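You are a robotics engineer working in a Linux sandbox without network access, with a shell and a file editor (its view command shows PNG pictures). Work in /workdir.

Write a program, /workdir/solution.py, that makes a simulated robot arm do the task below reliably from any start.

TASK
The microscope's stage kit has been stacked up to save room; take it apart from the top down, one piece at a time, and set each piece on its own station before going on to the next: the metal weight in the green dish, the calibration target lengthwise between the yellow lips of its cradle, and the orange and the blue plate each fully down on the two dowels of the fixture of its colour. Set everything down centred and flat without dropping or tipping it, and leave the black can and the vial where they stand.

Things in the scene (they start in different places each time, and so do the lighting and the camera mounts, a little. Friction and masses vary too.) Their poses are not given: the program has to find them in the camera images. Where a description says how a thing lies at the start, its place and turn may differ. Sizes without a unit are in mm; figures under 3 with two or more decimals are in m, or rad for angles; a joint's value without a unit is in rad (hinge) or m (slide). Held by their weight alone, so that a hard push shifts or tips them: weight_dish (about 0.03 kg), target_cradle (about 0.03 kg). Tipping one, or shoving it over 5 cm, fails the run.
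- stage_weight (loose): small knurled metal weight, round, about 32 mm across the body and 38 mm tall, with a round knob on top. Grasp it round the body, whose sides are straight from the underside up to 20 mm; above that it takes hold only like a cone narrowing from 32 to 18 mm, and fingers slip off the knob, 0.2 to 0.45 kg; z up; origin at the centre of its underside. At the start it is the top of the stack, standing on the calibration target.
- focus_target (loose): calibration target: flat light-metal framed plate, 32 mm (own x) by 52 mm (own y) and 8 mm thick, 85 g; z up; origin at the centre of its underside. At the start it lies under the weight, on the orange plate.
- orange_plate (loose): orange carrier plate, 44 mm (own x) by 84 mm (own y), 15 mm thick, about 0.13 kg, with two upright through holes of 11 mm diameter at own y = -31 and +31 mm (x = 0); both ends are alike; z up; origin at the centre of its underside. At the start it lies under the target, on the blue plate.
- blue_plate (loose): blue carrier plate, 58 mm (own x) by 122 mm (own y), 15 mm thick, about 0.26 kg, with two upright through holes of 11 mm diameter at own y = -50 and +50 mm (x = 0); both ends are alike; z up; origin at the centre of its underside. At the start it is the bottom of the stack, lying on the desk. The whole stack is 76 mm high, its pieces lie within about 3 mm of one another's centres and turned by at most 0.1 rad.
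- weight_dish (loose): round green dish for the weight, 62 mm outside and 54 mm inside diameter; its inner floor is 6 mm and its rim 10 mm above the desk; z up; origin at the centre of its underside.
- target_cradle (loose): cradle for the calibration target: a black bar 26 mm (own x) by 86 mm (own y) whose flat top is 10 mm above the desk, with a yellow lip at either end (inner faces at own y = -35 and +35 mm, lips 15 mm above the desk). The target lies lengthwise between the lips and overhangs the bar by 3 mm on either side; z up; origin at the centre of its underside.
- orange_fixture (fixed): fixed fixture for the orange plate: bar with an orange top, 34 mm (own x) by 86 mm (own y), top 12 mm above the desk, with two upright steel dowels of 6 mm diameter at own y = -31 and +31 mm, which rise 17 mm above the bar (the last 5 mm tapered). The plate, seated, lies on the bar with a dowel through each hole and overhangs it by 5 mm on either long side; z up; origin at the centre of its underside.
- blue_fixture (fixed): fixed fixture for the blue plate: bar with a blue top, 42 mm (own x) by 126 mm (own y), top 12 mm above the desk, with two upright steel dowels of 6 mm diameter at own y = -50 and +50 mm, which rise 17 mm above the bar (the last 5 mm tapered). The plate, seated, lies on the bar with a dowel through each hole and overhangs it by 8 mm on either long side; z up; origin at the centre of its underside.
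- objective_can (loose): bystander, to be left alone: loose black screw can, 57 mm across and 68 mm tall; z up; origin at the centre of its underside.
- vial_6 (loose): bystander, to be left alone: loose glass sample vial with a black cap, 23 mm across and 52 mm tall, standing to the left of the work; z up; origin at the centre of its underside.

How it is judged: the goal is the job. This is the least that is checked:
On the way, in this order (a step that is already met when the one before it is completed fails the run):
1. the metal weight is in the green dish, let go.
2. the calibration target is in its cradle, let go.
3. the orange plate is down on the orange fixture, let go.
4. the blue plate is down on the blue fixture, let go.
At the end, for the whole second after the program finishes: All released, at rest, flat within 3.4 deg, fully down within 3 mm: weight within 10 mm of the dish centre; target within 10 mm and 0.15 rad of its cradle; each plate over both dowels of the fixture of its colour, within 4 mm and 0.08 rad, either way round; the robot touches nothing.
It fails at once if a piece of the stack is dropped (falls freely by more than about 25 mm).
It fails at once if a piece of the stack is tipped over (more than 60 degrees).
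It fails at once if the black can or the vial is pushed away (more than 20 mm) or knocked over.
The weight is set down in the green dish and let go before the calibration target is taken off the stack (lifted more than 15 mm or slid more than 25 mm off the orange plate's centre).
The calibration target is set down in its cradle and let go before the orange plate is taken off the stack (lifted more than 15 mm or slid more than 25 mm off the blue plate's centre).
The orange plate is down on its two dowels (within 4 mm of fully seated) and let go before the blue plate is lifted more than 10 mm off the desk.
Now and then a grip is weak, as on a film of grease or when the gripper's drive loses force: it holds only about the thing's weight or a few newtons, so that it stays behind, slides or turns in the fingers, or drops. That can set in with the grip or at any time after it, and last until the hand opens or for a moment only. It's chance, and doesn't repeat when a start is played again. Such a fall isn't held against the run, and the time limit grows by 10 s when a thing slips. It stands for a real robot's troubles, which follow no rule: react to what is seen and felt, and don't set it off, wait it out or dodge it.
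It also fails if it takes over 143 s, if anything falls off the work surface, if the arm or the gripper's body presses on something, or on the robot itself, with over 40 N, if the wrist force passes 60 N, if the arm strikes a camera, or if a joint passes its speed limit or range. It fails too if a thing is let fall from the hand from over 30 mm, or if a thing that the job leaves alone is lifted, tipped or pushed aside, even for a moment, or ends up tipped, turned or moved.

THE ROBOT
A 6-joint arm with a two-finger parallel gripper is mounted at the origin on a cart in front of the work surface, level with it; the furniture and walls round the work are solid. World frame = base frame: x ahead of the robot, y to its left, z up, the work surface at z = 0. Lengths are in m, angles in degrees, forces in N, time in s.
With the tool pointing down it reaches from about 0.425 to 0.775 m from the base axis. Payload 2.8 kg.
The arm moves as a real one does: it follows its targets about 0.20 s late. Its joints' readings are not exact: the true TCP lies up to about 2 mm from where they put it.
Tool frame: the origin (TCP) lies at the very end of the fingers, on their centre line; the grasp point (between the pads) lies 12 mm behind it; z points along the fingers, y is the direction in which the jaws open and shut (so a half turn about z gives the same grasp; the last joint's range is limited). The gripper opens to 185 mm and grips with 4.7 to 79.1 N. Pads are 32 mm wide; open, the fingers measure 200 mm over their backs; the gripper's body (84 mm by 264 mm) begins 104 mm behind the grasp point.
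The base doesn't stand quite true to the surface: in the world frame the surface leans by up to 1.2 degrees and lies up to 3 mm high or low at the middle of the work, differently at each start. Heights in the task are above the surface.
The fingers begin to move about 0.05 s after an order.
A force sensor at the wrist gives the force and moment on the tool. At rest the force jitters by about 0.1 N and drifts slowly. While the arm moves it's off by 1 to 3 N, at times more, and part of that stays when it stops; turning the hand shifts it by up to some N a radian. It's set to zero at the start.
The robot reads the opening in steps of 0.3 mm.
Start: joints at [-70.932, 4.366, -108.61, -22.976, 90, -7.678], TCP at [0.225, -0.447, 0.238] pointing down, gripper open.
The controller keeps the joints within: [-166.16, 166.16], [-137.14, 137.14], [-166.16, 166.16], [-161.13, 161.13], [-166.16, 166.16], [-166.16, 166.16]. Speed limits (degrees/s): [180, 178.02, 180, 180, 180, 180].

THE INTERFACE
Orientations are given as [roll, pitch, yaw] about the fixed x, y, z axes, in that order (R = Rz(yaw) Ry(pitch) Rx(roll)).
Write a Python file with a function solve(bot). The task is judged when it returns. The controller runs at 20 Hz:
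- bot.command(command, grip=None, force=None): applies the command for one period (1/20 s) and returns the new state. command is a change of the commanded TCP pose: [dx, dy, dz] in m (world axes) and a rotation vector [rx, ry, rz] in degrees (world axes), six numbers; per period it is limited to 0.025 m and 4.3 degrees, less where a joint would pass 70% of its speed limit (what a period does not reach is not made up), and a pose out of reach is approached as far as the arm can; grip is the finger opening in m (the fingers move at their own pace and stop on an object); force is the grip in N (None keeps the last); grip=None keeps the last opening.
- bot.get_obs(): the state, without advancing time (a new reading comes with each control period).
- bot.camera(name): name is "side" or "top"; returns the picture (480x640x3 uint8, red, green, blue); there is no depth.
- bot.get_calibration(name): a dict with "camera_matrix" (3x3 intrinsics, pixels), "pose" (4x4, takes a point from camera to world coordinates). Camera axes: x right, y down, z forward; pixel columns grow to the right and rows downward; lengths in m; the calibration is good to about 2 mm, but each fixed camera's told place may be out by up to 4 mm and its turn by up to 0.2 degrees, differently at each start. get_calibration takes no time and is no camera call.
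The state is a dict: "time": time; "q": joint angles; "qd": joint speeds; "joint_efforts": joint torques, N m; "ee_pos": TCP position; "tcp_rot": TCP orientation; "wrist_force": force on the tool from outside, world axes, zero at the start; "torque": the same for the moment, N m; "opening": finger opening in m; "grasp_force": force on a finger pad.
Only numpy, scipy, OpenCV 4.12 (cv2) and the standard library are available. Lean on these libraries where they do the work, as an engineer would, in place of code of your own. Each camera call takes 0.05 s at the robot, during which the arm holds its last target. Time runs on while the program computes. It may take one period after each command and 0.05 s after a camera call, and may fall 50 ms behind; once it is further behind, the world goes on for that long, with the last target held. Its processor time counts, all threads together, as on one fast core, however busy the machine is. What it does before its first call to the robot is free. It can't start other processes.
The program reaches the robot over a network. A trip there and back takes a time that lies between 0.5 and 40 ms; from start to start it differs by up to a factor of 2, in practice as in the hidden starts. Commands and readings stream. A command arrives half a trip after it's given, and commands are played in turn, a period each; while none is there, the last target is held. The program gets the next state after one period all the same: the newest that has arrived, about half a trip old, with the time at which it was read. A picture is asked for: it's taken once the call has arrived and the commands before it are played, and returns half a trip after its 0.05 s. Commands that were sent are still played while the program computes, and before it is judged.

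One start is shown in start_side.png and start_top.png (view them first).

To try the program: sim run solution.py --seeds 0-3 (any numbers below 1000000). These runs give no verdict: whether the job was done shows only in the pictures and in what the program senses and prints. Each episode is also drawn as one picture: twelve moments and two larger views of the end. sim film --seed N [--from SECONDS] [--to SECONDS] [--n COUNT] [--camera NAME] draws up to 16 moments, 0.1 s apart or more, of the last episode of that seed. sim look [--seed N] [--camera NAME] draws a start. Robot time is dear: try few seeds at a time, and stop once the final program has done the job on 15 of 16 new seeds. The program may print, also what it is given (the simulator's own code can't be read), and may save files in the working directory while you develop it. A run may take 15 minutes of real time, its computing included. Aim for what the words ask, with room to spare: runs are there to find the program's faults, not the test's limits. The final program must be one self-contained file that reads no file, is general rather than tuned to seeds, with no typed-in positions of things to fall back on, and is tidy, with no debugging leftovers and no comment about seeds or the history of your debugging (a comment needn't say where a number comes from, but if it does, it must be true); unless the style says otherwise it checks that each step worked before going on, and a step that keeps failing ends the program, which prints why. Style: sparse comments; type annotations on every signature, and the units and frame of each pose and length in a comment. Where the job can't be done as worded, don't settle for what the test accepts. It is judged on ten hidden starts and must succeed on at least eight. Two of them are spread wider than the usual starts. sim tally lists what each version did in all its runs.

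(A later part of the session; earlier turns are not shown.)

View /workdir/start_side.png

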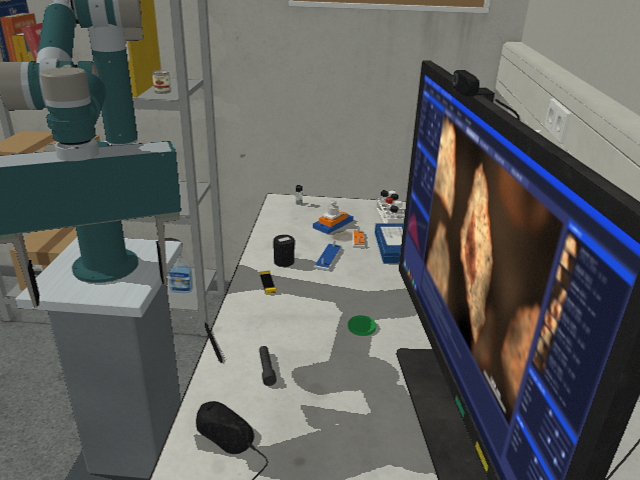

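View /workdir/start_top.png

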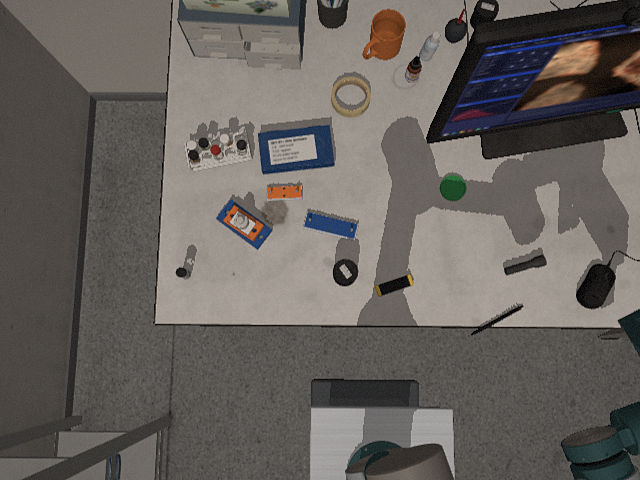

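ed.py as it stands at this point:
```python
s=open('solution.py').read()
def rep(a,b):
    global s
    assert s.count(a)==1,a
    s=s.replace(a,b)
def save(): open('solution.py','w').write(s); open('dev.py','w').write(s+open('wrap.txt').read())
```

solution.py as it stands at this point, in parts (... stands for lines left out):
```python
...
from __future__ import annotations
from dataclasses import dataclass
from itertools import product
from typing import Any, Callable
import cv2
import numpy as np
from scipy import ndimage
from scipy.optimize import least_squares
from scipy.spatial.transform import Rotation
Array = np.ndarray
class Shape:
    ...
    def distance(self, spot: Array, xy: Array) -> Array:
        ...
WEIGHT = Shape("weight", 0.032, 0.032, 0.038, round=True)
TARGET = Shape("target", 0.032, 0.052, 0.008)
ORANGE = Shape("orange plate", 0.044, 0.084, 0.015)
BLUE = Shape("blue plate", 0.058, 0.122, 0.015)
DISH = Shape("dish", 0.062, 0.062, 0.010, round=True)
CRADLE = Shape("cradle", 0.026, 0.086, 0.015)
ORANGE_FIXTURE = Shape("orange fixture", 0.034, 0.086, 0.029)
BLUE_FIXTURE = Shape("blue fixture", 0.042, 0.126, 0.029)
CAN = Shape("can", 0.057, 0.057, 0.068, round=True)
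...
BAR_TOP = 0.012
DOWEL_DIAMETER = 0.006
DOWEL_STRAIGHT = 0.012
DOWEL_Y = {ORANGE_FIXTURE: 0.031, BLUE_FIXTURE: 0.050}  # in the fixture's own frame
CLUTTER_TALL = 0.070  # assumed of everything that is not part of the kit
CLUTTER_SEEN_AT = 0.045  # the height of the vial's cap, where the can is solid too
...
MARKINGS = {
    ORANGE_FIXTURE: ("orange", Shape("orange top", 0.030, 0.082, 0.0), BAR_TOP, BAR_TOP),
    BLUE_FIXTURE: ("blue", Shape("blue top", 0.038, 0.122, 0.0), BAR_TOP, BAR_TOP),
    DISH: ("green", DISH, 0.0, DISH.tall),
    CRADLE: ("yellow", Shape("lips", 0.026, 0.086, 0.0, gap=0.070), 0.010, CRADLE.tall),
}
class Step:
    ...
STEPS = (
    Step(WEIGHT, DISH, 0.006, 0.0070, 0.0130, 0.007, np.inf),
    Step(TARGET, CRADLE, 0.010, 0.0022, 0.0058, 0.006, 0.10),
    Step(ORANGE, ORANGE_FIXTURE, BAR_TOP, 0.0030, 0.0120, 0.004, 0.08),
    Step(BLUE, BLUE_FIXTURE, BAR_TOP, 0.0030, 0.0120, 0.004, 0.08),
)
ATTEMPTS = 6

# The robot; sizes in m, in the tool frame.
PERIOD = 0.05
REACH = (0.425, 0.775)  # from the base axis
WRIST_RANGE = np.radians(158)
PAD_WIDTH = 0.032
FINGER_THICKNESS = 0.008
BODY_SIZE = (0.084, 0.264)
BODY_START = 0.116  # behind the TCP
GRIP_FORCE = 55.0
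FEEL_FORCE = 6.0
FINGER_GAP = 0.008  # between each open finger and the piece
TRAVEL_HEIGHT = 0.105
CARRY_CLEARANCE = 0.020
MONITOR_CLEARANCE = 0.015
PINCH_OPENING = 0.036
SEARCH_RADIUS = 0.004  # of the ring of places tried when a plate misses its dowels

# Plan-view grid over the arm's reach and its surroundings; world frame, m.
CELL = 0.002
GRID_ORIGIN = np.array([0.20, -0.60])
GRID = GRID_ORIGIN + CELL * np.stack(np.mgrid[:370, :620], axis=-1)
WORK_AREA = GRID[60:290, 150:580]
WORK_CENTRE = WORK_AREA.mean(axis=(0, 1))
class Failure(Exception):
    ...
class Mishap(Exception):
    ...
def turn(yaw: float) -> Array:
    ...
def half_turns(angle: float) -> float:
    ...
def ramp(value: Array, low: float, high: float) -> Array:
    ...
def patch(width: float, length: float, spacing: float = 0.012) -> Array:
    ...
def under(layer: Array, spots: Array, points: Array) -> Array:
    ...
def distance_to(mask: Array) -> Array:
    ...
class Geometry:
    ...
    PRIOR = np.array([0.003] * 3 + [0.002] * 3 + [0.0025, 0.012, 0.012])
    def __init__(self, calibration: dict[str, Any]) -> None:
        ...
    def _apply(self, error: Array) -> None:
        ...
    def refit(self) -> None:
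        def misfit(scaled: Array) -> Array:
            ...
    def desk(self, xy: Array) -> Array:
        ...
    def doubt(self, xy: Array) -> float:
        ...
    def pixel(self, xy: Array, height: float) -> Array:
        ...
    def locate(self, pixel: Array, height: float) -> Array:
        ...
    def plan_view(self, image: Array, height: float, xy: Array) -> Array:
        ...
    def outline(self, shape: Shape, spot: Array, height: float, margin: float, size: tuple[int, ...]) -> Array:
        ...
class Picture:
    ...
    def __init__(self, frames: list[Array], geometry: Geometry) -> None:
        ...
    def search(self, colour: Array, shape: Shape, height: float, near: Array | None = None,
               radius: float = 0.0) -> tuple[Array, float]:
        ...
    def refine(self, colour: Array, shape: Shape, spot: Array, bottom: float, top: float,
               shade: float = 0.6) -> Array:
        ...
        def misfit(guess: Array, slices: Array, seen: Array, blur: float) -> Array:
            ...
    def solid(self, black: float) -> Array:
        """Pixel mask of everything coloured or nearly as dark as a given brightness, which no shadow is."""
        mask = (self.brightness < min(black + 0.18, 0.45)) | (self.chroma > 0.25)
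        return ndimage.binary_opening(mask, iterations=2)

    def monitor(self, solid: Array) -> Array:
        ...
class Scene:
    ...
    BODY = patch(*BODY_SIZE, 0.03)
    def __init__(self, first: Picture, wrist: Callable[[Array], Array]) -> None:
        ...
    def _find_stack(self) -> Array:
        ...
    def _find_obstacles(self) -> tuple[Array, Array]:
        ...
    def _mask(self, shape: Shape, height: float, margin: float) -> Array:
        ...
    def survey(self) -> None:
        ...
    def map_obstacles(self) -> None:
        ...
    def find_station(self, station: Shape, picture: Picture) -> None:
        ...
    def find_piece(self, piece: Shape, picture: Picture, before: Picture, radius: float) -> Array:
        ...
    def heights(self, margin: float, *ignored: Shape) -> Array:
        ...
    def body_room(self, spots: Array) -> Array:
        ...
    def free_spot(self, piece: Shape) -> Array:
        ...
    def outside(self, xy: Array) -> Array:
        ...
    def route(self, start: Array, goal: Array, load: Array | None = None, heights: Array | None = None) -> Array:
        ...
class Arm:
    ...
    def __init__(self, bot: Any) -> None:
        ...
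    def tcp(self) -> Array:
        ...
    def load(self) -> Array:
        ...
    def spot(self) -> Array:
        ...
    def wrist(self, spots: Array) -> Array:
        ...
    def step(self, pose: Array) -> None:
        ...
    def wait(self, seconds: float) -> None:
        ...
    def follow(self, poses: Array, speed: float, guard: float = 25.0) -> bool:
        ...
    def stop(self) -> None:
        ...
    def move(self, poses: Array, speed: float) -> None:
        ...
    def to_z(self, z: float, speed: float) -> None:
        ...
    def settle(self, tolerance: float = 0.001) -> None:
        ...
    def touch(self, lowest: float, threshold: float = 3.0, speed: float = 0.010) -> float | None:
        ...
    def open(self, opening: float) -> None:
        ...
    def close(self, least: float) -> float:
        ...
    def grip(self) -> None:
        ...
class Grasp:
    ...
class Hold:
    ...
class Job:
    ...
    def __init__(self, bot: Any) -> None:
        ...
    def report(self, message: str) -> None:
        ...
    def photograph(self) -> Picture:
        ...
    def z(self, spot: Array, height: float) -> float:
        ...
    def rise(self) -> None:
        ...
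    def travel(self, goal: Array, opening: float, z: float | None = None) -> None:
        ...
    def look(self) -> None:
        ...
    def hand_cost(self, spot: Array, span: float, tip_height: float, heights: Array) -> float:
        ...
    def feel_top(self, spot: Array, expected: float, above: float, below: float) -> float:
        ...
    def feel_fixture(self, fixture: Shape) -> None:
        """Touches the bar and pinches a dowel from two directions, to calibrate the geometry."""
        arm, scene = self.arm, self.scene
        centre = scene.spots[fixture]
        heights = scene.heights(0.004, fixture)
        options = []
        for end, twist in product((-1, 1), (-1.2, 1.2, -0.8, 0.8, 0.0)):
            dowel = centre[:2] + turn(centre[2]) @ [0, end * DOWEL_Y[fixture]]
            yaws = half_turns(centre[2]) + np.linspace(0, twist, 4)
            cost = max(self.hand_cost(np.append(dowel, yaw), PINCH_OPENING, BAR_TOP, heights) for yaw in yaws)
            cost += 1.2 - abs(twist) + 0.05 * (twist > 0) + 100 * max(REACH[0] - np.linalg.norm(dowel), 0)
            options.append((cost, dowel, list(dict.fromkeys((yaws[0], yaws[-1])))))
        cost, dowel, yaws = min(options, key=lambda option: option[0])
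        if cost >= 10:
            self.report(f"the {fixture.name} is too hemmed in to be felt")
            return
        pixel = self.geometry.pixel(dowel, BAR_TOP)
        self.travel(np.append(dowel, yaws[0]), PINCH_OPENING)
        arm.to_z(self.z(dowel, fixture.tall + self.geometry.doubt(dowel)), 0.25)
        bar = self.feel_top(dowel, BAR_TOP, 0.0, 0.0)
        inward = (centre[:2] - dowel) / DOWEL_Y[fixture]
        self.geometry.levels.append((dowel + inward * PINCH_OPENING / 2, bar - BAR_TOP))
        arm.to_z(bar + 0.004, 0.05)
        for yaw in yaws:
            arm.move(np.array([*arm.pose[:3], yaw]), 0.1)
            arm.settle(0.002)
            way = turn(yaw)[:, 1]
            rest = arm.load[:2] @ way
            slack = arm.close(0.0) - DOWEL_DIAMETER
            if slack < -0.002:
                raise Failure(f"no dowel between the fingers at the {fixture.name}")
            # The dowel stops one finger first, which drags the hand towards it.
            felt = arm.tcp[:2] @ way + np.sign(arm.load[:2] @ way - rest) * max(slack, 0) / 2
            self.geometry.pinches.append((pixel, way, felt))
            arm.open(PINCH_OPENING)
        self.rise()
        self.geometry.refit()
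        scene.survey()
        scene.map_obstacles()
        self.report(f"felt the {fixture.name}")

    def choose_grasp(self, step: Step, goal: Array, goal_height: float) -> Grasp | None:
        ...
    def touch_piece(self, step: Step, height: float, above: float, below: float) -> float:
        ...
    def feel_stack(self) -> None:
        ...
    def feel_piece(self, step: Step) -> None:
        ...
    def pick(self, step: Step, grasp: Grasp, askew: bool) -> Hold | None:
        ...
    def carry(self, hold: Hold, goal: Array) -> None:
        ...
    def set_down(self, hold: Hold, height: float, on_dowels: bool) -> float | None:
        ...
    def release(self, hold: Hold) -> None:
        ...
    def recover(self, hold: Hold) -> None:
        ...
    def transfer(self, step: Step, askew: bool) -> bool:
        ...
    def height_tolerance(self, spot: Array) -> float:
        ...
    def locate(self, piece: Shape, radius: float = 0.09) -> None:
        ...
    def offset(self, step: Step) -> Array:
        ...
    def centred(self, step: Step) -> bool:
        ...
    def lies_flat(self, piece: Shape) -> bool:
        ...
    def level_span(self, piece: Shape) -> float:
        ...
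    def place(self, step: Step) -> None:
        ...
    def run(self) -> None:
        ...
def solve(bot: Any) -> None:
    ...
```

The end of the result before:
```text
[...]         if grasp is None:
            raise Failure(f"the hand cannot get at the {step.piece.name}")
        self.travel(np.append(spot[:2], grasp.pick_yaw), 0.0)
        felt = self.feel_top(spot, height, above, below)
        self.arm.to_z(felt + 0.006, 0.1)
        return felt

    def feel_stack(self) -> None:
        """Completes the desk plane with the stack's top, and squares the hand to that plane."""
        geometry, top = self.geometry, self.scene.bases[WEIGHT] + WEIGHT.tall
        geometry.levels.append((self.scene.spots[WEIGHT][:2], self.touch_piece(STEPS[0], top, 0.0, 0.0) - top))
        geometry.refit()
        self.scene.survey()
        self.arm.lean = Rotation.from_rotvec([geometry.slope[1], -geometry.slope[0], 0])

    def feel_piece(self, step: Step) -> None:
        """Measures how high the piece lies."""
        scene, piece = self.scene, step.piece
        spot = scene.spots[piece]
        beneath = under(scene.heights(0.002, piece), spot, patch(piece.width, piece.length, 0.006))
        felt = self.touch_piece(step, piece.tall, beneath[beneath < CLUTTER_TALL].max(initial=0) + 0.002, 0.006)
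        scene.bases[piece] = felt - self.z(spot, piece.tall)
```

```bash
cd /workdir; python3 - <<'E'
from ed import *
rep('''            cost += 1.2 - abs(twist) + 0.05 * (twist > 0) + 100 * max(REACH[0] - np.linalg.norm(dowel), 0)
''','''            radius = np.linalg.norm(dowel)
            cost += 1.2 - abs(twist) + 0.05 * (twist > 0) + 100 * abs(radius - radius.clip(*REACH))
''')
rep("# The robot; sizes in m, in the tool frame.\nPERIOD = 0.05\n","# The robot and how it moves; sizes in m in the tool frame, forces in N.\nPERIOD = 0.05  # s\n")
rep("TRAVEL_HEIGHT = 0.105\nCARRY_CLEARANCE = 0.020\nMONITOR_CLEARANCE = 0.015\n","TRAVEL_HEIGHT = 0.105  # of the empty hand's TCP above the desk\nCARRY_CLEARANCE = 0.020  # under a carried piece\nMONITOR_CLEARANCE = 0.015  # round the gripper's body\n")
rep("darker" if 0 else '''nearly as dark as a given brightness, which no shadow is."""''','''nearly as dark as the given brightness of black."""''')
save()
E
sim run solution.py --seeds 100-103
```

```text
seed 100: ran (84.96 s, 1.16 s of it while the program computed)
  peaks (forces smoothed over 0.04 s; joint_speed as a share of its limit): {'wrist_N': 29.26, 'joint_speed': 0.59}
  printed:
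      10.7 s  felt the blue fixture
      19.7 s  felt the orange fixture
      34.4 s  set the weight down, +0.1 mm from the expected height
      36.3 s  the weight is on the dish, 2.0 mm off centre
      47.6 s  set the target down, +0.2 mm from the expected height
      50.6 s  the target is on the cradle, 0.7 mm off centre
      63.8 s  set the orange plate down, +0.2 mm from the expected height
      66.3 s  the orange plate is on the orange fixture, 2.1 mm off centre
      79.8 s  set the blue plate down, +0.1 mm from the expected height
      83.0 s  the blue plate is on the blue fixture, 1.7 mm off centre
      83.6 s  all four pieces are on their stations
seed 101: ran (99.1 s, 1.27 s of it while the program computed)
  peaks (forces smoothed over 0.04 s; joint_speed as a share of its limit): {'wrist_N': 23.45, 'joint_speed': 0.43}
  printed:
       9.8 s  felt the blue fixture
      18.5 s  felt the orange fixture
      32.2 s  set the weight down, +0.3 mm from the expected height
      34.7 s  the weight is on the dish, 4.5 mm off centre
      47.2 s  set the target down, +0.7 mm from the expected height
      49.5 s  the target is on the cradle, 1.7 mm off centre
      62.9 s  set the orange plate down, +0.4 mm from the expected height
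      65.8 s  the orange plate is on the orange fixture, 1.0 mm off centre
      73.1 s  the blue plate slipped
      95.0 s  set the blue plate down, -0.1 mm from the expected height
      97.2 s  the blue plate is on the blue fixture, 1.4 mm off centre
      97.8 s  all four pieces are on their stations
seed 102: ran (97.38 s, 1.07 s of it while the program computed)
  peaks (forces smoothed over 0.04 s; joint_speed as a share of its limit): {'wrist_N': 29.31, 'joint_speed': 0.43}
  printed:
      10.1 s  felt the orange fixture
      18.4 s  felt the blue fixture
      34.4 s  set the weight down, -0.7 mm from the expected height
      36.7 s  the weight is on the dish, 2.0 mm off centre
      43.0 s  the target slipped
      60.2 s  set the target down, +0.0 mm from the expected height
      63.0 s  the target is on the cradle, 2.7 mm off centre
      76.8 s  set the orange plate down, -0.4 mm from the expected height
      79.4 s  the orange plate is on the orange fixture, 2.0 mm off centre
      92.6 s  set the blue plate down, -0.0 mm from the expected height
      95.5 s  the blue plate is on the blue fixture, 1.5 mm off centre
      96.1 s  all four pieces are on their stations
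seed 103: ran (96.77 s, 1.28 s of it while the program computed)
  peaks (forces smoothed over 0.04 s; joint_speed as a share of its limit): {'wrist_N': 23.87, 'joint_speed': 0.45}
  printed:
      10.7 s  felt the blue fixture
      19.2 s  felt the orange fixture
      34.2 s  set the weight down, -0.2 mm from the expected height
      36.8 s  the weight is on the dish, 4.0 mm off centre
      46.6 s  set the target down, +0.2 mm from the expected height
      49.1 s  the target is on the cradle, 1.3 mm off centre
      62.9 s  set the orange plate down, -0.2 mm from the expected height
      65.8 s  the orange plate is on the orange fixture, 2.0 mm off centre
      72.2 s  the blue plate slipped
      91.7 s  set the blue plate down, -0.0 mm from the expected height
      94.8 s  the blue plate is on the blue fixture, 1.9 mm off centre
      95.4 s  all four pieces are on their stations
seed 100 drawn, picture: /workdir/pics/film_28_100.png
seed 101 drawn, picture: /workdir/pics/film_28_101.png
seed 102 drawn, picture: /workdir/pics/film_28_102.png
seed 103 drawn, picture: /workdir/pics/film_28_103.png
4 run
```

```bash
cd /workdir; cat > m.py <<'E'
import cv2,glob,sys,numpy as np
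R=[]
for s in sys.argv[1:]:
    f=sorted(glob.glob(f'pics/film_*_{s}.png'),key=lambda x:int(x.split('_')[1]))[-1];im=cv2.imread(f)
    a=cv2.resize(im[675+120:675+330,120:500],None,fx=1.5,fy=1.5,interpolation=cv2.INTER_CUBIC)
    b=cv2.resize(im[675+160:675+340,600+190:600+400],(368,315),interpolation=cv2.INTER_CUBIC)
    r=np.hstack([a,b]);cv2.putText(r,s,(5,20),0,.7,(0,0,255),2);R.append(r)
cv2.imwrite('pics/ends.png',np.vstack([np.hstack(R[i:i+2]) for i in range(0,len(R),2)]))
E
sim run solution.py --seeds 104-107; python3 m.py 100 101 102 103 104 105 106 107
```

View /workdir/pics/ends.png

```text
seed 104: ran (82.59 s, 0.93 s of it while the program computed)
  peaks (forces smoothed over 0.04 s; joint_speed as a share of its limit): {'wrist_N': 28.08, 'joint_speed': 0.48}
  printed:
      10.0 s  felt the orange fixture
      18.2 s  felt the blue fixture
      32.3 s  set the weight down, -0.9 mm from the expected height
      34.8 s  the weight is on the dish, 0.0 mm off centre
      45.5 s  set the target down, +0.0 mm from the expected height
      48.8 s  the target is on the cradle, 1.2 mm off centre
      63.1 s  set the orange plate down, -0.2 mm from the expected height
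      65.2 s  the orange plate is on the orange fixture, 1.7 mm off centre
      78.1 s  set the blue plate down, -0.5 mm from the expected height
      80.7 s  the blue plate is on the blue fixture, 0.7 mm off centre
      81.2 s  all four pieces are on their stations
seed 105: ran (93.57 s, 1.09 s of it while the program computed)
  peaks (forces smoothed over 0.04 s; joint_speed as a share of its limit): {'wrist_N': 26.71, 'joint_speed': 0.6}
  printed:
      10.4 s  felt the orange fixture
      19.1 s  felt the blue fixture
      33.5 s  set the weight down, +0.1 mm from the expected height
      36.1 s  the weight is on the dish, 2.8 mm off centre
      47.7 s  set the target down, +0.1 mm from the expected height
      50.5 s  the target is on the cradle, 0.8 mm off centre
      65.7 s  set the orange plate down, -0.0 mm from the expected height
      69.0 s  the orange plate is on the orange fixture, 1.6 mm off centre
      82.7 s  set the blue plate down without feeling it land
      91.3 s  the blue plate is on the blue fixture, 0.8 mm off centre
      92.2 s  all four pieces are on their stations
seed 106: ran (81.43 s, 0.9 s of it while the program computed)
  peaks (forces smoothed over 0.04 s; joint_speed as a share of its limit): {'wrist_N': 22.95, 'joint_speed': 0.59}
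  printed:
       9.8 s  felt the orange fixture
      17.9 s  felt the blue fixture
      32.5 s  set the weight down, -1.4 mm from the expected height
      34.4 s  the weight is on the dish, 4.4 mm off centre
      45.1 s  set the target down, +0.6 mm from the expected height
      48.2 s  the target is on the cradle, 1.2 mm off centre
      61.4 s  set the orange plate down, -0.5 mm from the expected height
      63.8 s  the orange plate is on the orange fixture, 1.4 mm off centre
      76.9 s  set the blue plate down, -0.1 mm from the expected height
      79.6 s  the blue plate is on the blue fixture, 1.3 mm off centre
      80.1 s  all four pieces are on their stations
seed 107: ran (97.13 s, 0.94 s of it while the program computed)
  peaks (forces smoothed over 0.04 s; joint_speed as a share of its limit): {'wrist_N': 33.78, 'joint_speed': 0.57}
  printed:
      10.2 s  felt the blue fixture
      18.7 s  felt the orange fixture
      27.3 s  the weight slipped
      44.2 s  set the weight down, +0.4 mm from the expected height
      46.1 s  the weight is on the dish, 2.8 mm off centre
      58.6 s  set the target down, -0.7 mm from the expected height
      61.9 s  the target is on the cradle, 0.9 mm off centre
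      75.4 s  set the orange plate down, +0.1 mm from the expected height
      78.1 s  the orange plate is on the orange fixture, 2.2 mm off centre
      92.3 s  set the blue plate down, -0.3 mm from the expected height
      95.3 s  the blue plate is on the blue fixture, 1.7 mm off centre
      95.8 s  all four pieces are on their stations
seed 104 drawn, picture: /workdir/pics/film_32_104.png
seed 105 drawn, picture: /workdir/pics/film_32_105.png
seed 106 drawn, picture: /workdir/pics/film_32_106.png
seed 107 drawn, picture: /workdir/pics/film_32_107.png
4 run
```

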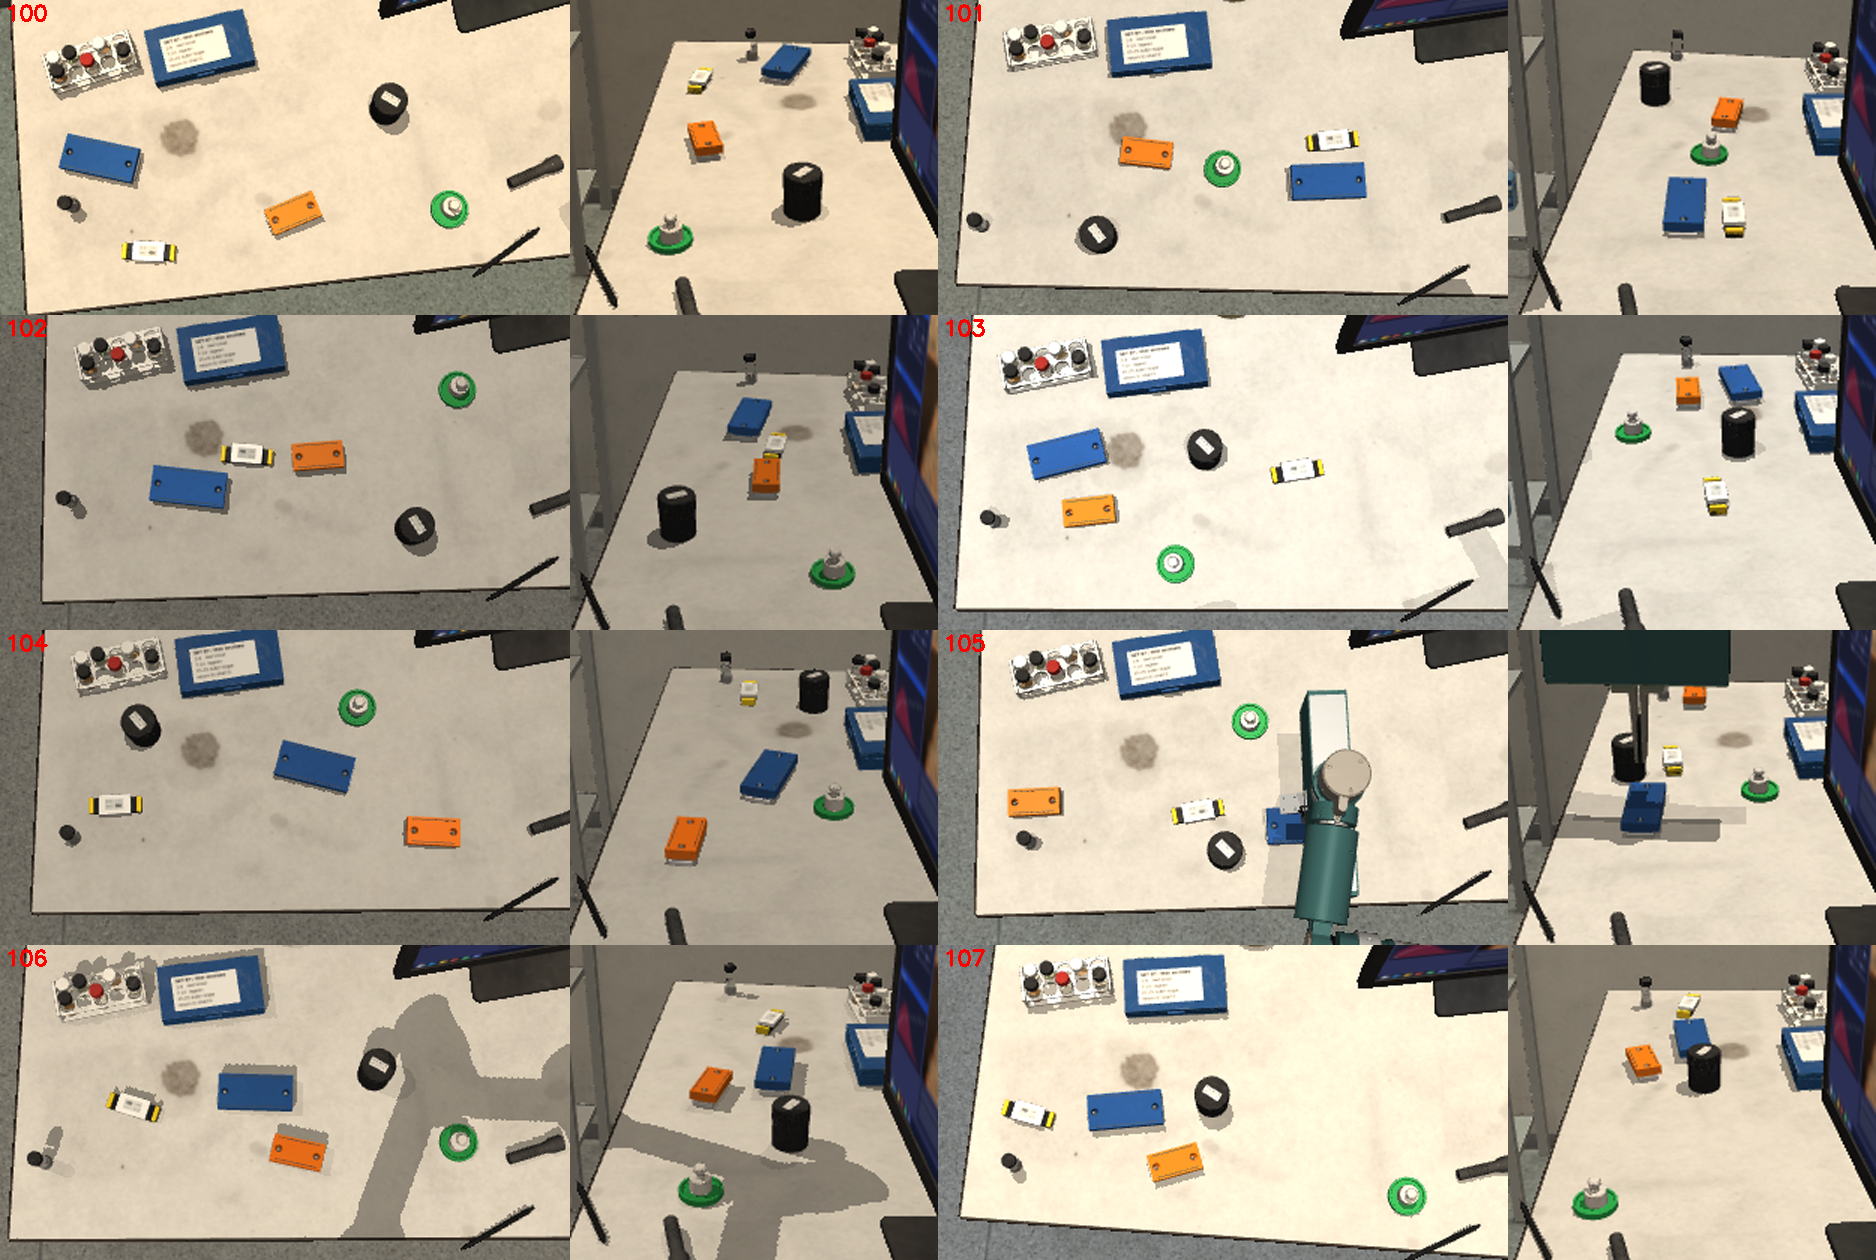

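```bash
cd /workdir; sim run solution.py --seeds 108-111 | grep -v "felt the\|drawn"
```

```text
seed 108: ran (97.77 s, 1.01 s of it while the program computed)
  peaks (forces smoothed over 0.04 s; joint_speed as a share of its limit): {'wrist_N': 19.84, 'joint_speed': 0.53}
  printed:
      34.3 s  set the weight down, -0.5 mm from the expected height
      37.1 s  the weight is on the dish, 0.0 mm off centre
      42.8 s  the target slipped
      58.2 s  set the target down, -0.3 mm from the expected height
      60.8 s  the target is on the cradle, 1.2 mm off centre
      74.6 s  set the orange plate down, +0.1 mm from the expected height
      77.4 s  the orange plate is on the orange fixture, 1.5 mm off centre
      92.6 s  set the blue plate down, -0.3 mm from the expected height
      95.9 s  the blue plate is on the blue fixture, 1.4 mm off centre
      96.4 s  all four pieces are on their stations
seed 109: ran (82.48 s, 1.02 s of it while the program computed)
  peaks (forces smoothed over 0.04 s; joint_speed as a share of its limit): {'wrist_N': 26.43, 'joint_speed': 0.49}
  printed:
      31.3 s  set the weight down, -0.4 mm from the expected height
      34.3 s  the weight is on the dish, 4.5 mm off centre
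      45.8 s  set the target down, -0.9 mm from the expected height
      48.9 s  the target is on the cradle, 0.4 mm off centre
      62.2 s  set the orange plate down, -0.4 mm from the expected height
      64.7 s  the orange plate is on the orange fixture, 1.2 mm off centre
      78.5 s  set the blue plate down, -0.1 mm from the expected height
      80.6 s  the blue plate is on the blue fixture, 1.8 mm off centre
      81.1 s  all four pieces are on their stations
seed 110: ran (85.7 s, 1.02 s of it while the program computed)
  peaks (forces smoothed over 0.04 s; joint_speed as a share of its limit): {'wrist_N': 30.0, 'joint_speed': 0.59}
  printed:
      32.9 s  set the weight down, +3.3 mm from the expected height
      35.4 s  the weight is on the dish, 2.0 mm off centre
      46.3 s  set the target down, -1.7 mm from the expected height
      49.5 s  the target is on the cradle, 0.4 mm off centre
      63.4 s  set the orange plate down, +0.7 mm from the expected height
      65.9 s  the orange plate is on the orange fixture, 1.6 mm off centre
      80.5 s  set the blue plate down, +0.9 mm from the expected height
      83.8 s  the blue plate is on the blue fixture, 0.5 mm off centre
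      84.3 s  all four pieces are on their stations
seed 111: ran (83.68 s, 0.89 s of it while the program computed)
  peaks (forces smoothed over 0.04 s; joint_speed as a share of its limit): {'wrist_N': 33.47, 'joint_speed': 0.43}
  printed:
      31.5 s  set the weight down, -0.2 mm from the expected height
      34.6 s  the weight is on the dish, 4.0 mm off centre
      45.9 s  set the target down, -0.1 mm from the expected height
      48.7 s  the target is on the cradle, 1.1 mm off centre
      62.6 s  set the orange plate down, +0.1 mm from the expected height
      65.1 s  the orange plate is on the orange fixture, 1.5 mm off centre
      79.4 s  set the blue plate down, +0.1 mm from the expected height
      81.9 s  the blue plate is on the blue fixture, 0.7 mm off centre
      82.4 s  all four pieces are on their stations
4 run
```

```bash
cd /workdir; sim run solution.py --seeds 112-115 | grep -v "felt the\|drawn"; python3 m.py 108 109 110 111 112 113 114 115; sim tally
```

View /workdir/pics/ends.png

```text
seed 112: ran (88.36 s, 1.04 s of it while the program computed)
  peaks (forces smoothed over 0.04 s; joint_speed as a share of its limit): {'wrist_N': 23.13, 'joint_speed': 0.6}
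  printed:
      34.2 s  set the weight down, +2.5 mm from the expected height
      41.9 s  the weight is on the dish, 0.0 mm off centre
      52.3 s  set the target down, -0.1 mm from the expected height
      55.0 s  the target is on the cradle, 1.2 mm off centre
      68.7 s  set the orange plate down, +2.3 mm from the expected height
      71.8 s  the orange plate is on the orange fixture, 1.2 mm off centre
      84.0 s  set the blue plate down, -0.1 mm from the expected height
      86.5 s  the blue plate is on the blue fixture, 1.7 mm off centre
      87.0 s  all four pieces are on their stations
seed 113: ran (91.13 s, 1.16 s of it while the program computed)
  peaks (forces smoothed over 0.04 s; joint_speed as a share of its limit): {'wrist_N': 32.44, 'joint_speed': 0.48}
  printed:
      32.2 s  set the weight down, +0.2 mm from the expected height
      35.0 s  the weight is on the dish, 2.0 mm off centre
      48.2 s  set the target down, +0.2 mm from the expected height
      50.3 s  the target is on the cradle, 1.3 mm off centre
      64.4 s  set the orange plate down, +5.8 mm from the expected height
      73.4 s  the orange plate is on the orange fixture, 2.5 mm off centre
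      86.2 s  set the blue plate down, -0.1 mm from the expected height
      89.2 s  the blue plate is on the blue fixture, 1.7 mm off centre
      89.8 s  all four pieces are on their stations
seed 114: ran (87.06 s, 1.06 s of it while the program computed)
  peaks (forces smoothed over 0.04 s; joint_speed as a share of its limit): {'wrist_N': 26.89, 'joint_speed': 0.5}
  printed:
      34.6 s  set the weight down, -0.1 mm from the expected height
      36.6 s  the weight is on the dish, 4.5 mm off centre
      47.5 s  set the target down, +0.0 mm from the expected height
      50.5 s  the target is on the cradle, 0.4 mm off centre
      64.4 s  set the orange plate down, -0.1 mm from the expected height
      67.7 s  the orange plate is on the orange fixture, 1.1 mm off centre
      82.7 s  set the blue plate down, -0.1 mm from the expected height
      85.1 s  the blue plate is on the blue fixture, 1.5 mm off centre
      85.7 s  all four pieces are on their stations
seed 115: ran (104.08 s, 1.01 s of it while the program computed)
  peaks (forces smoothed over 0.04 s; joint_speed as a share of its limit): {'wrist_N': 24.27, 'joint_speed': 0.49}
  printed:
      32.4 s  set the weight down, +3.0 mm from the expected height
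      39.9 s  the weight is on the dish, 2.9 mm off centre
      51.6 s  set the target down, +0.0 mm from the expected height
      53.9 s  the target is on the cradle, 0.6 mm off centre
      61.3 s  the orange plate slipped
      82.7 s  set the orange plate down, -0.1 mm from the expected height
      85.6 s  the orange plate is on the orange fixture, 0.3 mm off centre
      99.3 s  set the blue plate down, +0.0 mm from the expected height
     102.1 s  the blue plate is on the blue fixture, 1.6 mm off centre
     102.7 s  all four pieces are on their stations
4 run
version 1, probe.py: 2 runs, on seeds 0-1; peak wrist force 0 N, highest fall 0 mm, largest shift of a thing to be left alone 0 mm
version 2, probe.py: 10 runs, on seeds 2-11; peak wrist force 0 N, highest fall 0 mm, largest shift of a thing to be left alone 0 mm
version 3, exp.py: 1 runs, on seeds 1; peak wrist force 40 N, highest fall 0 mm, largest shift of a thing to be left alone 0 mm
version 4, dev.py: 2 runs, on seeds 0-1; peak wrist force 30 N, highest fall 0 mm, largest shift of a thing to be left alone 0 mm
version 5, dev.py: 4 runs, on seeds 1-4; peak wrist force 65 N, highest fall 914 mm, largest shift of a thing to be left alone 0 mm
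version 6, dev.py: 2 runs, on seeds 4,9; peak wrist force 31 N, highest fall 0 mm, largest shift of a thing to be left alone 0 mm
version 7, d1.py: 1 runs, on seeds 5; peak wrist force 25 N, highest fall 0 mm, largest shift of a thing to be left alone 0 mm
version 8, d2.py: 1 runs, on seeds 6; peak wrist force 41 N, highest fall 2 mm, largest shift of a thing to be left alone 0 mm
version 9, d2.py: 1 runs, on seeds 6; peak wrist force 29 N, highest fall 4 mm, largest shift of a thing to be left alone 0 mm
version 10, solution.py as it stands: 16 runs, on seeds 100-115; peak wrist force 34 N, highest fall 0 mm, largest shift of a thing to be left alone 0 mm
```

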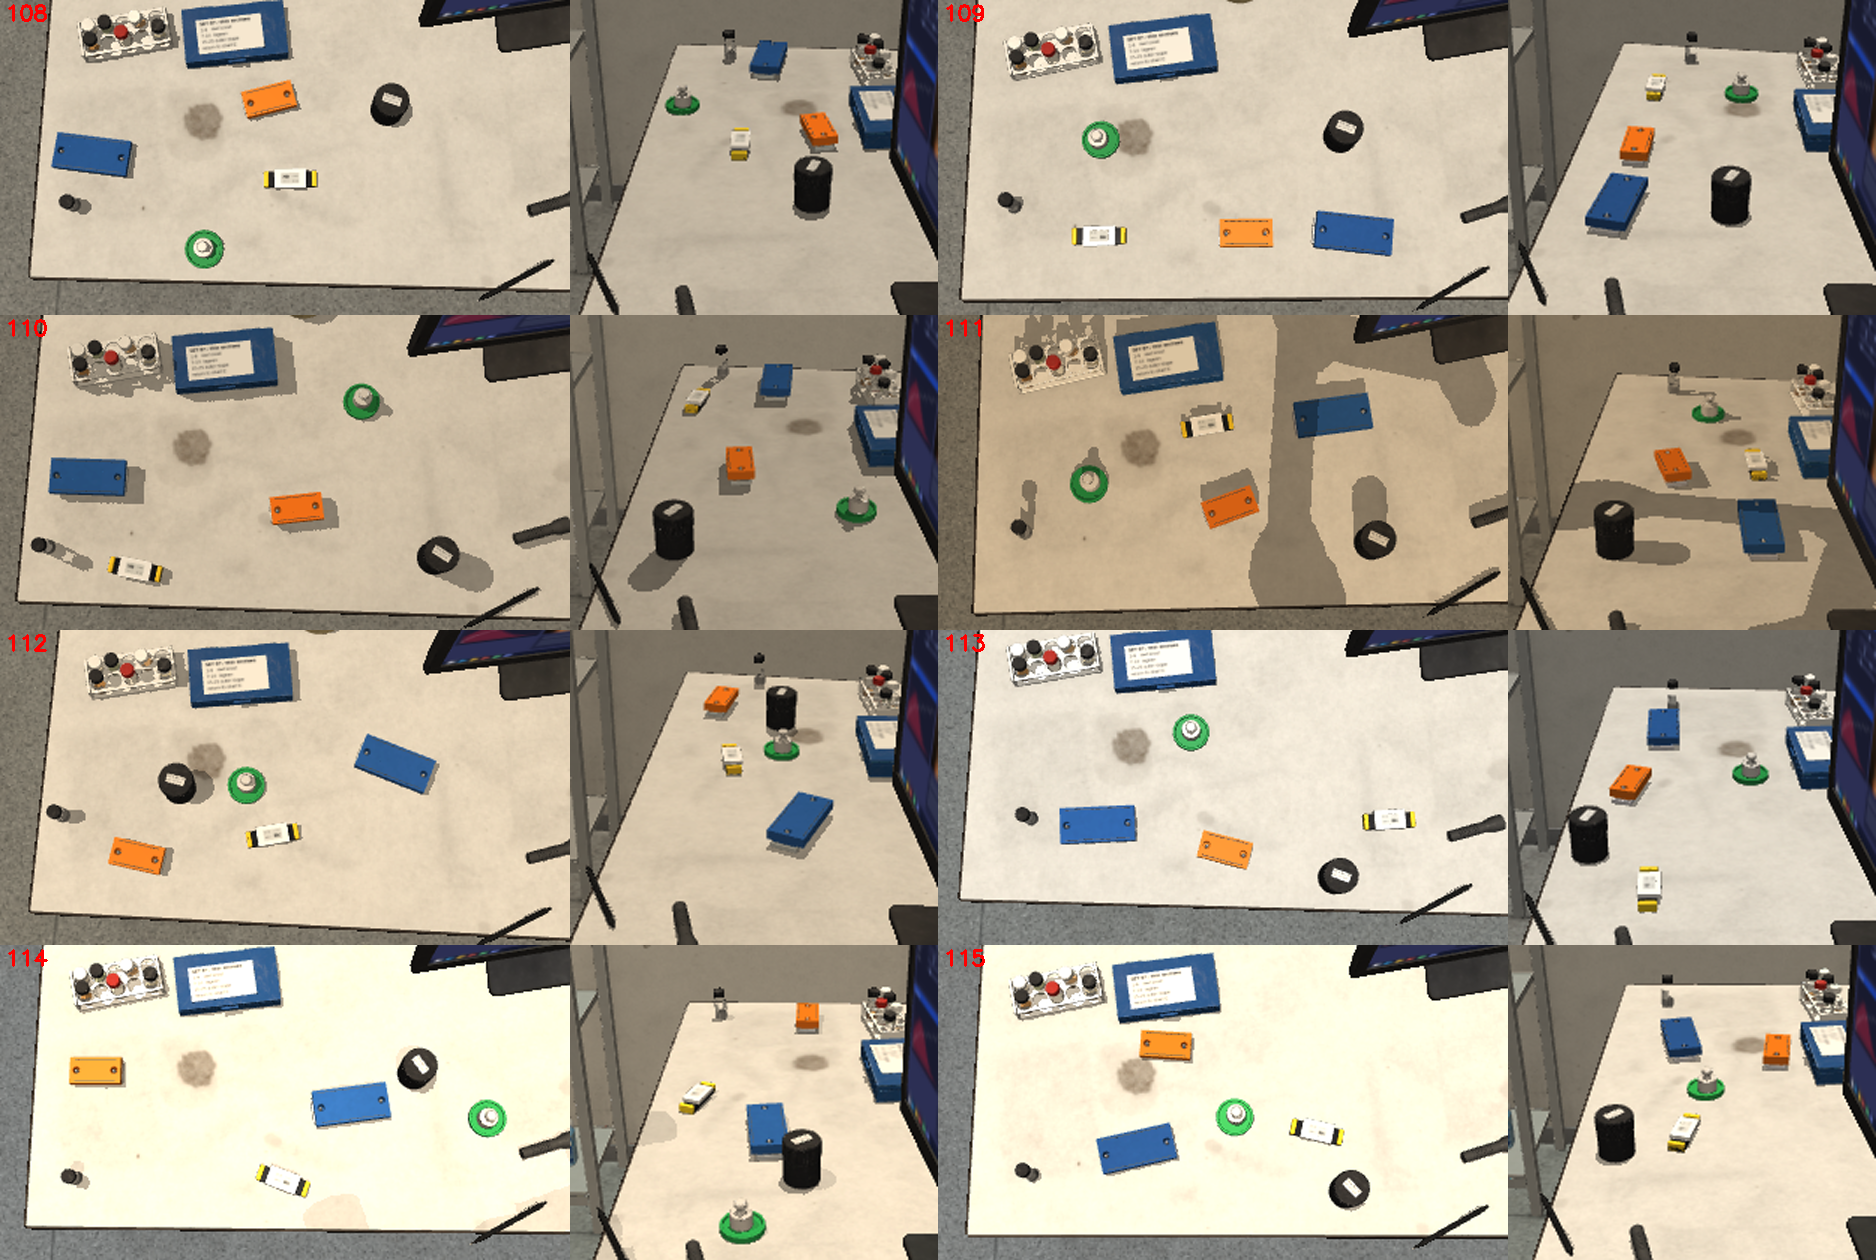

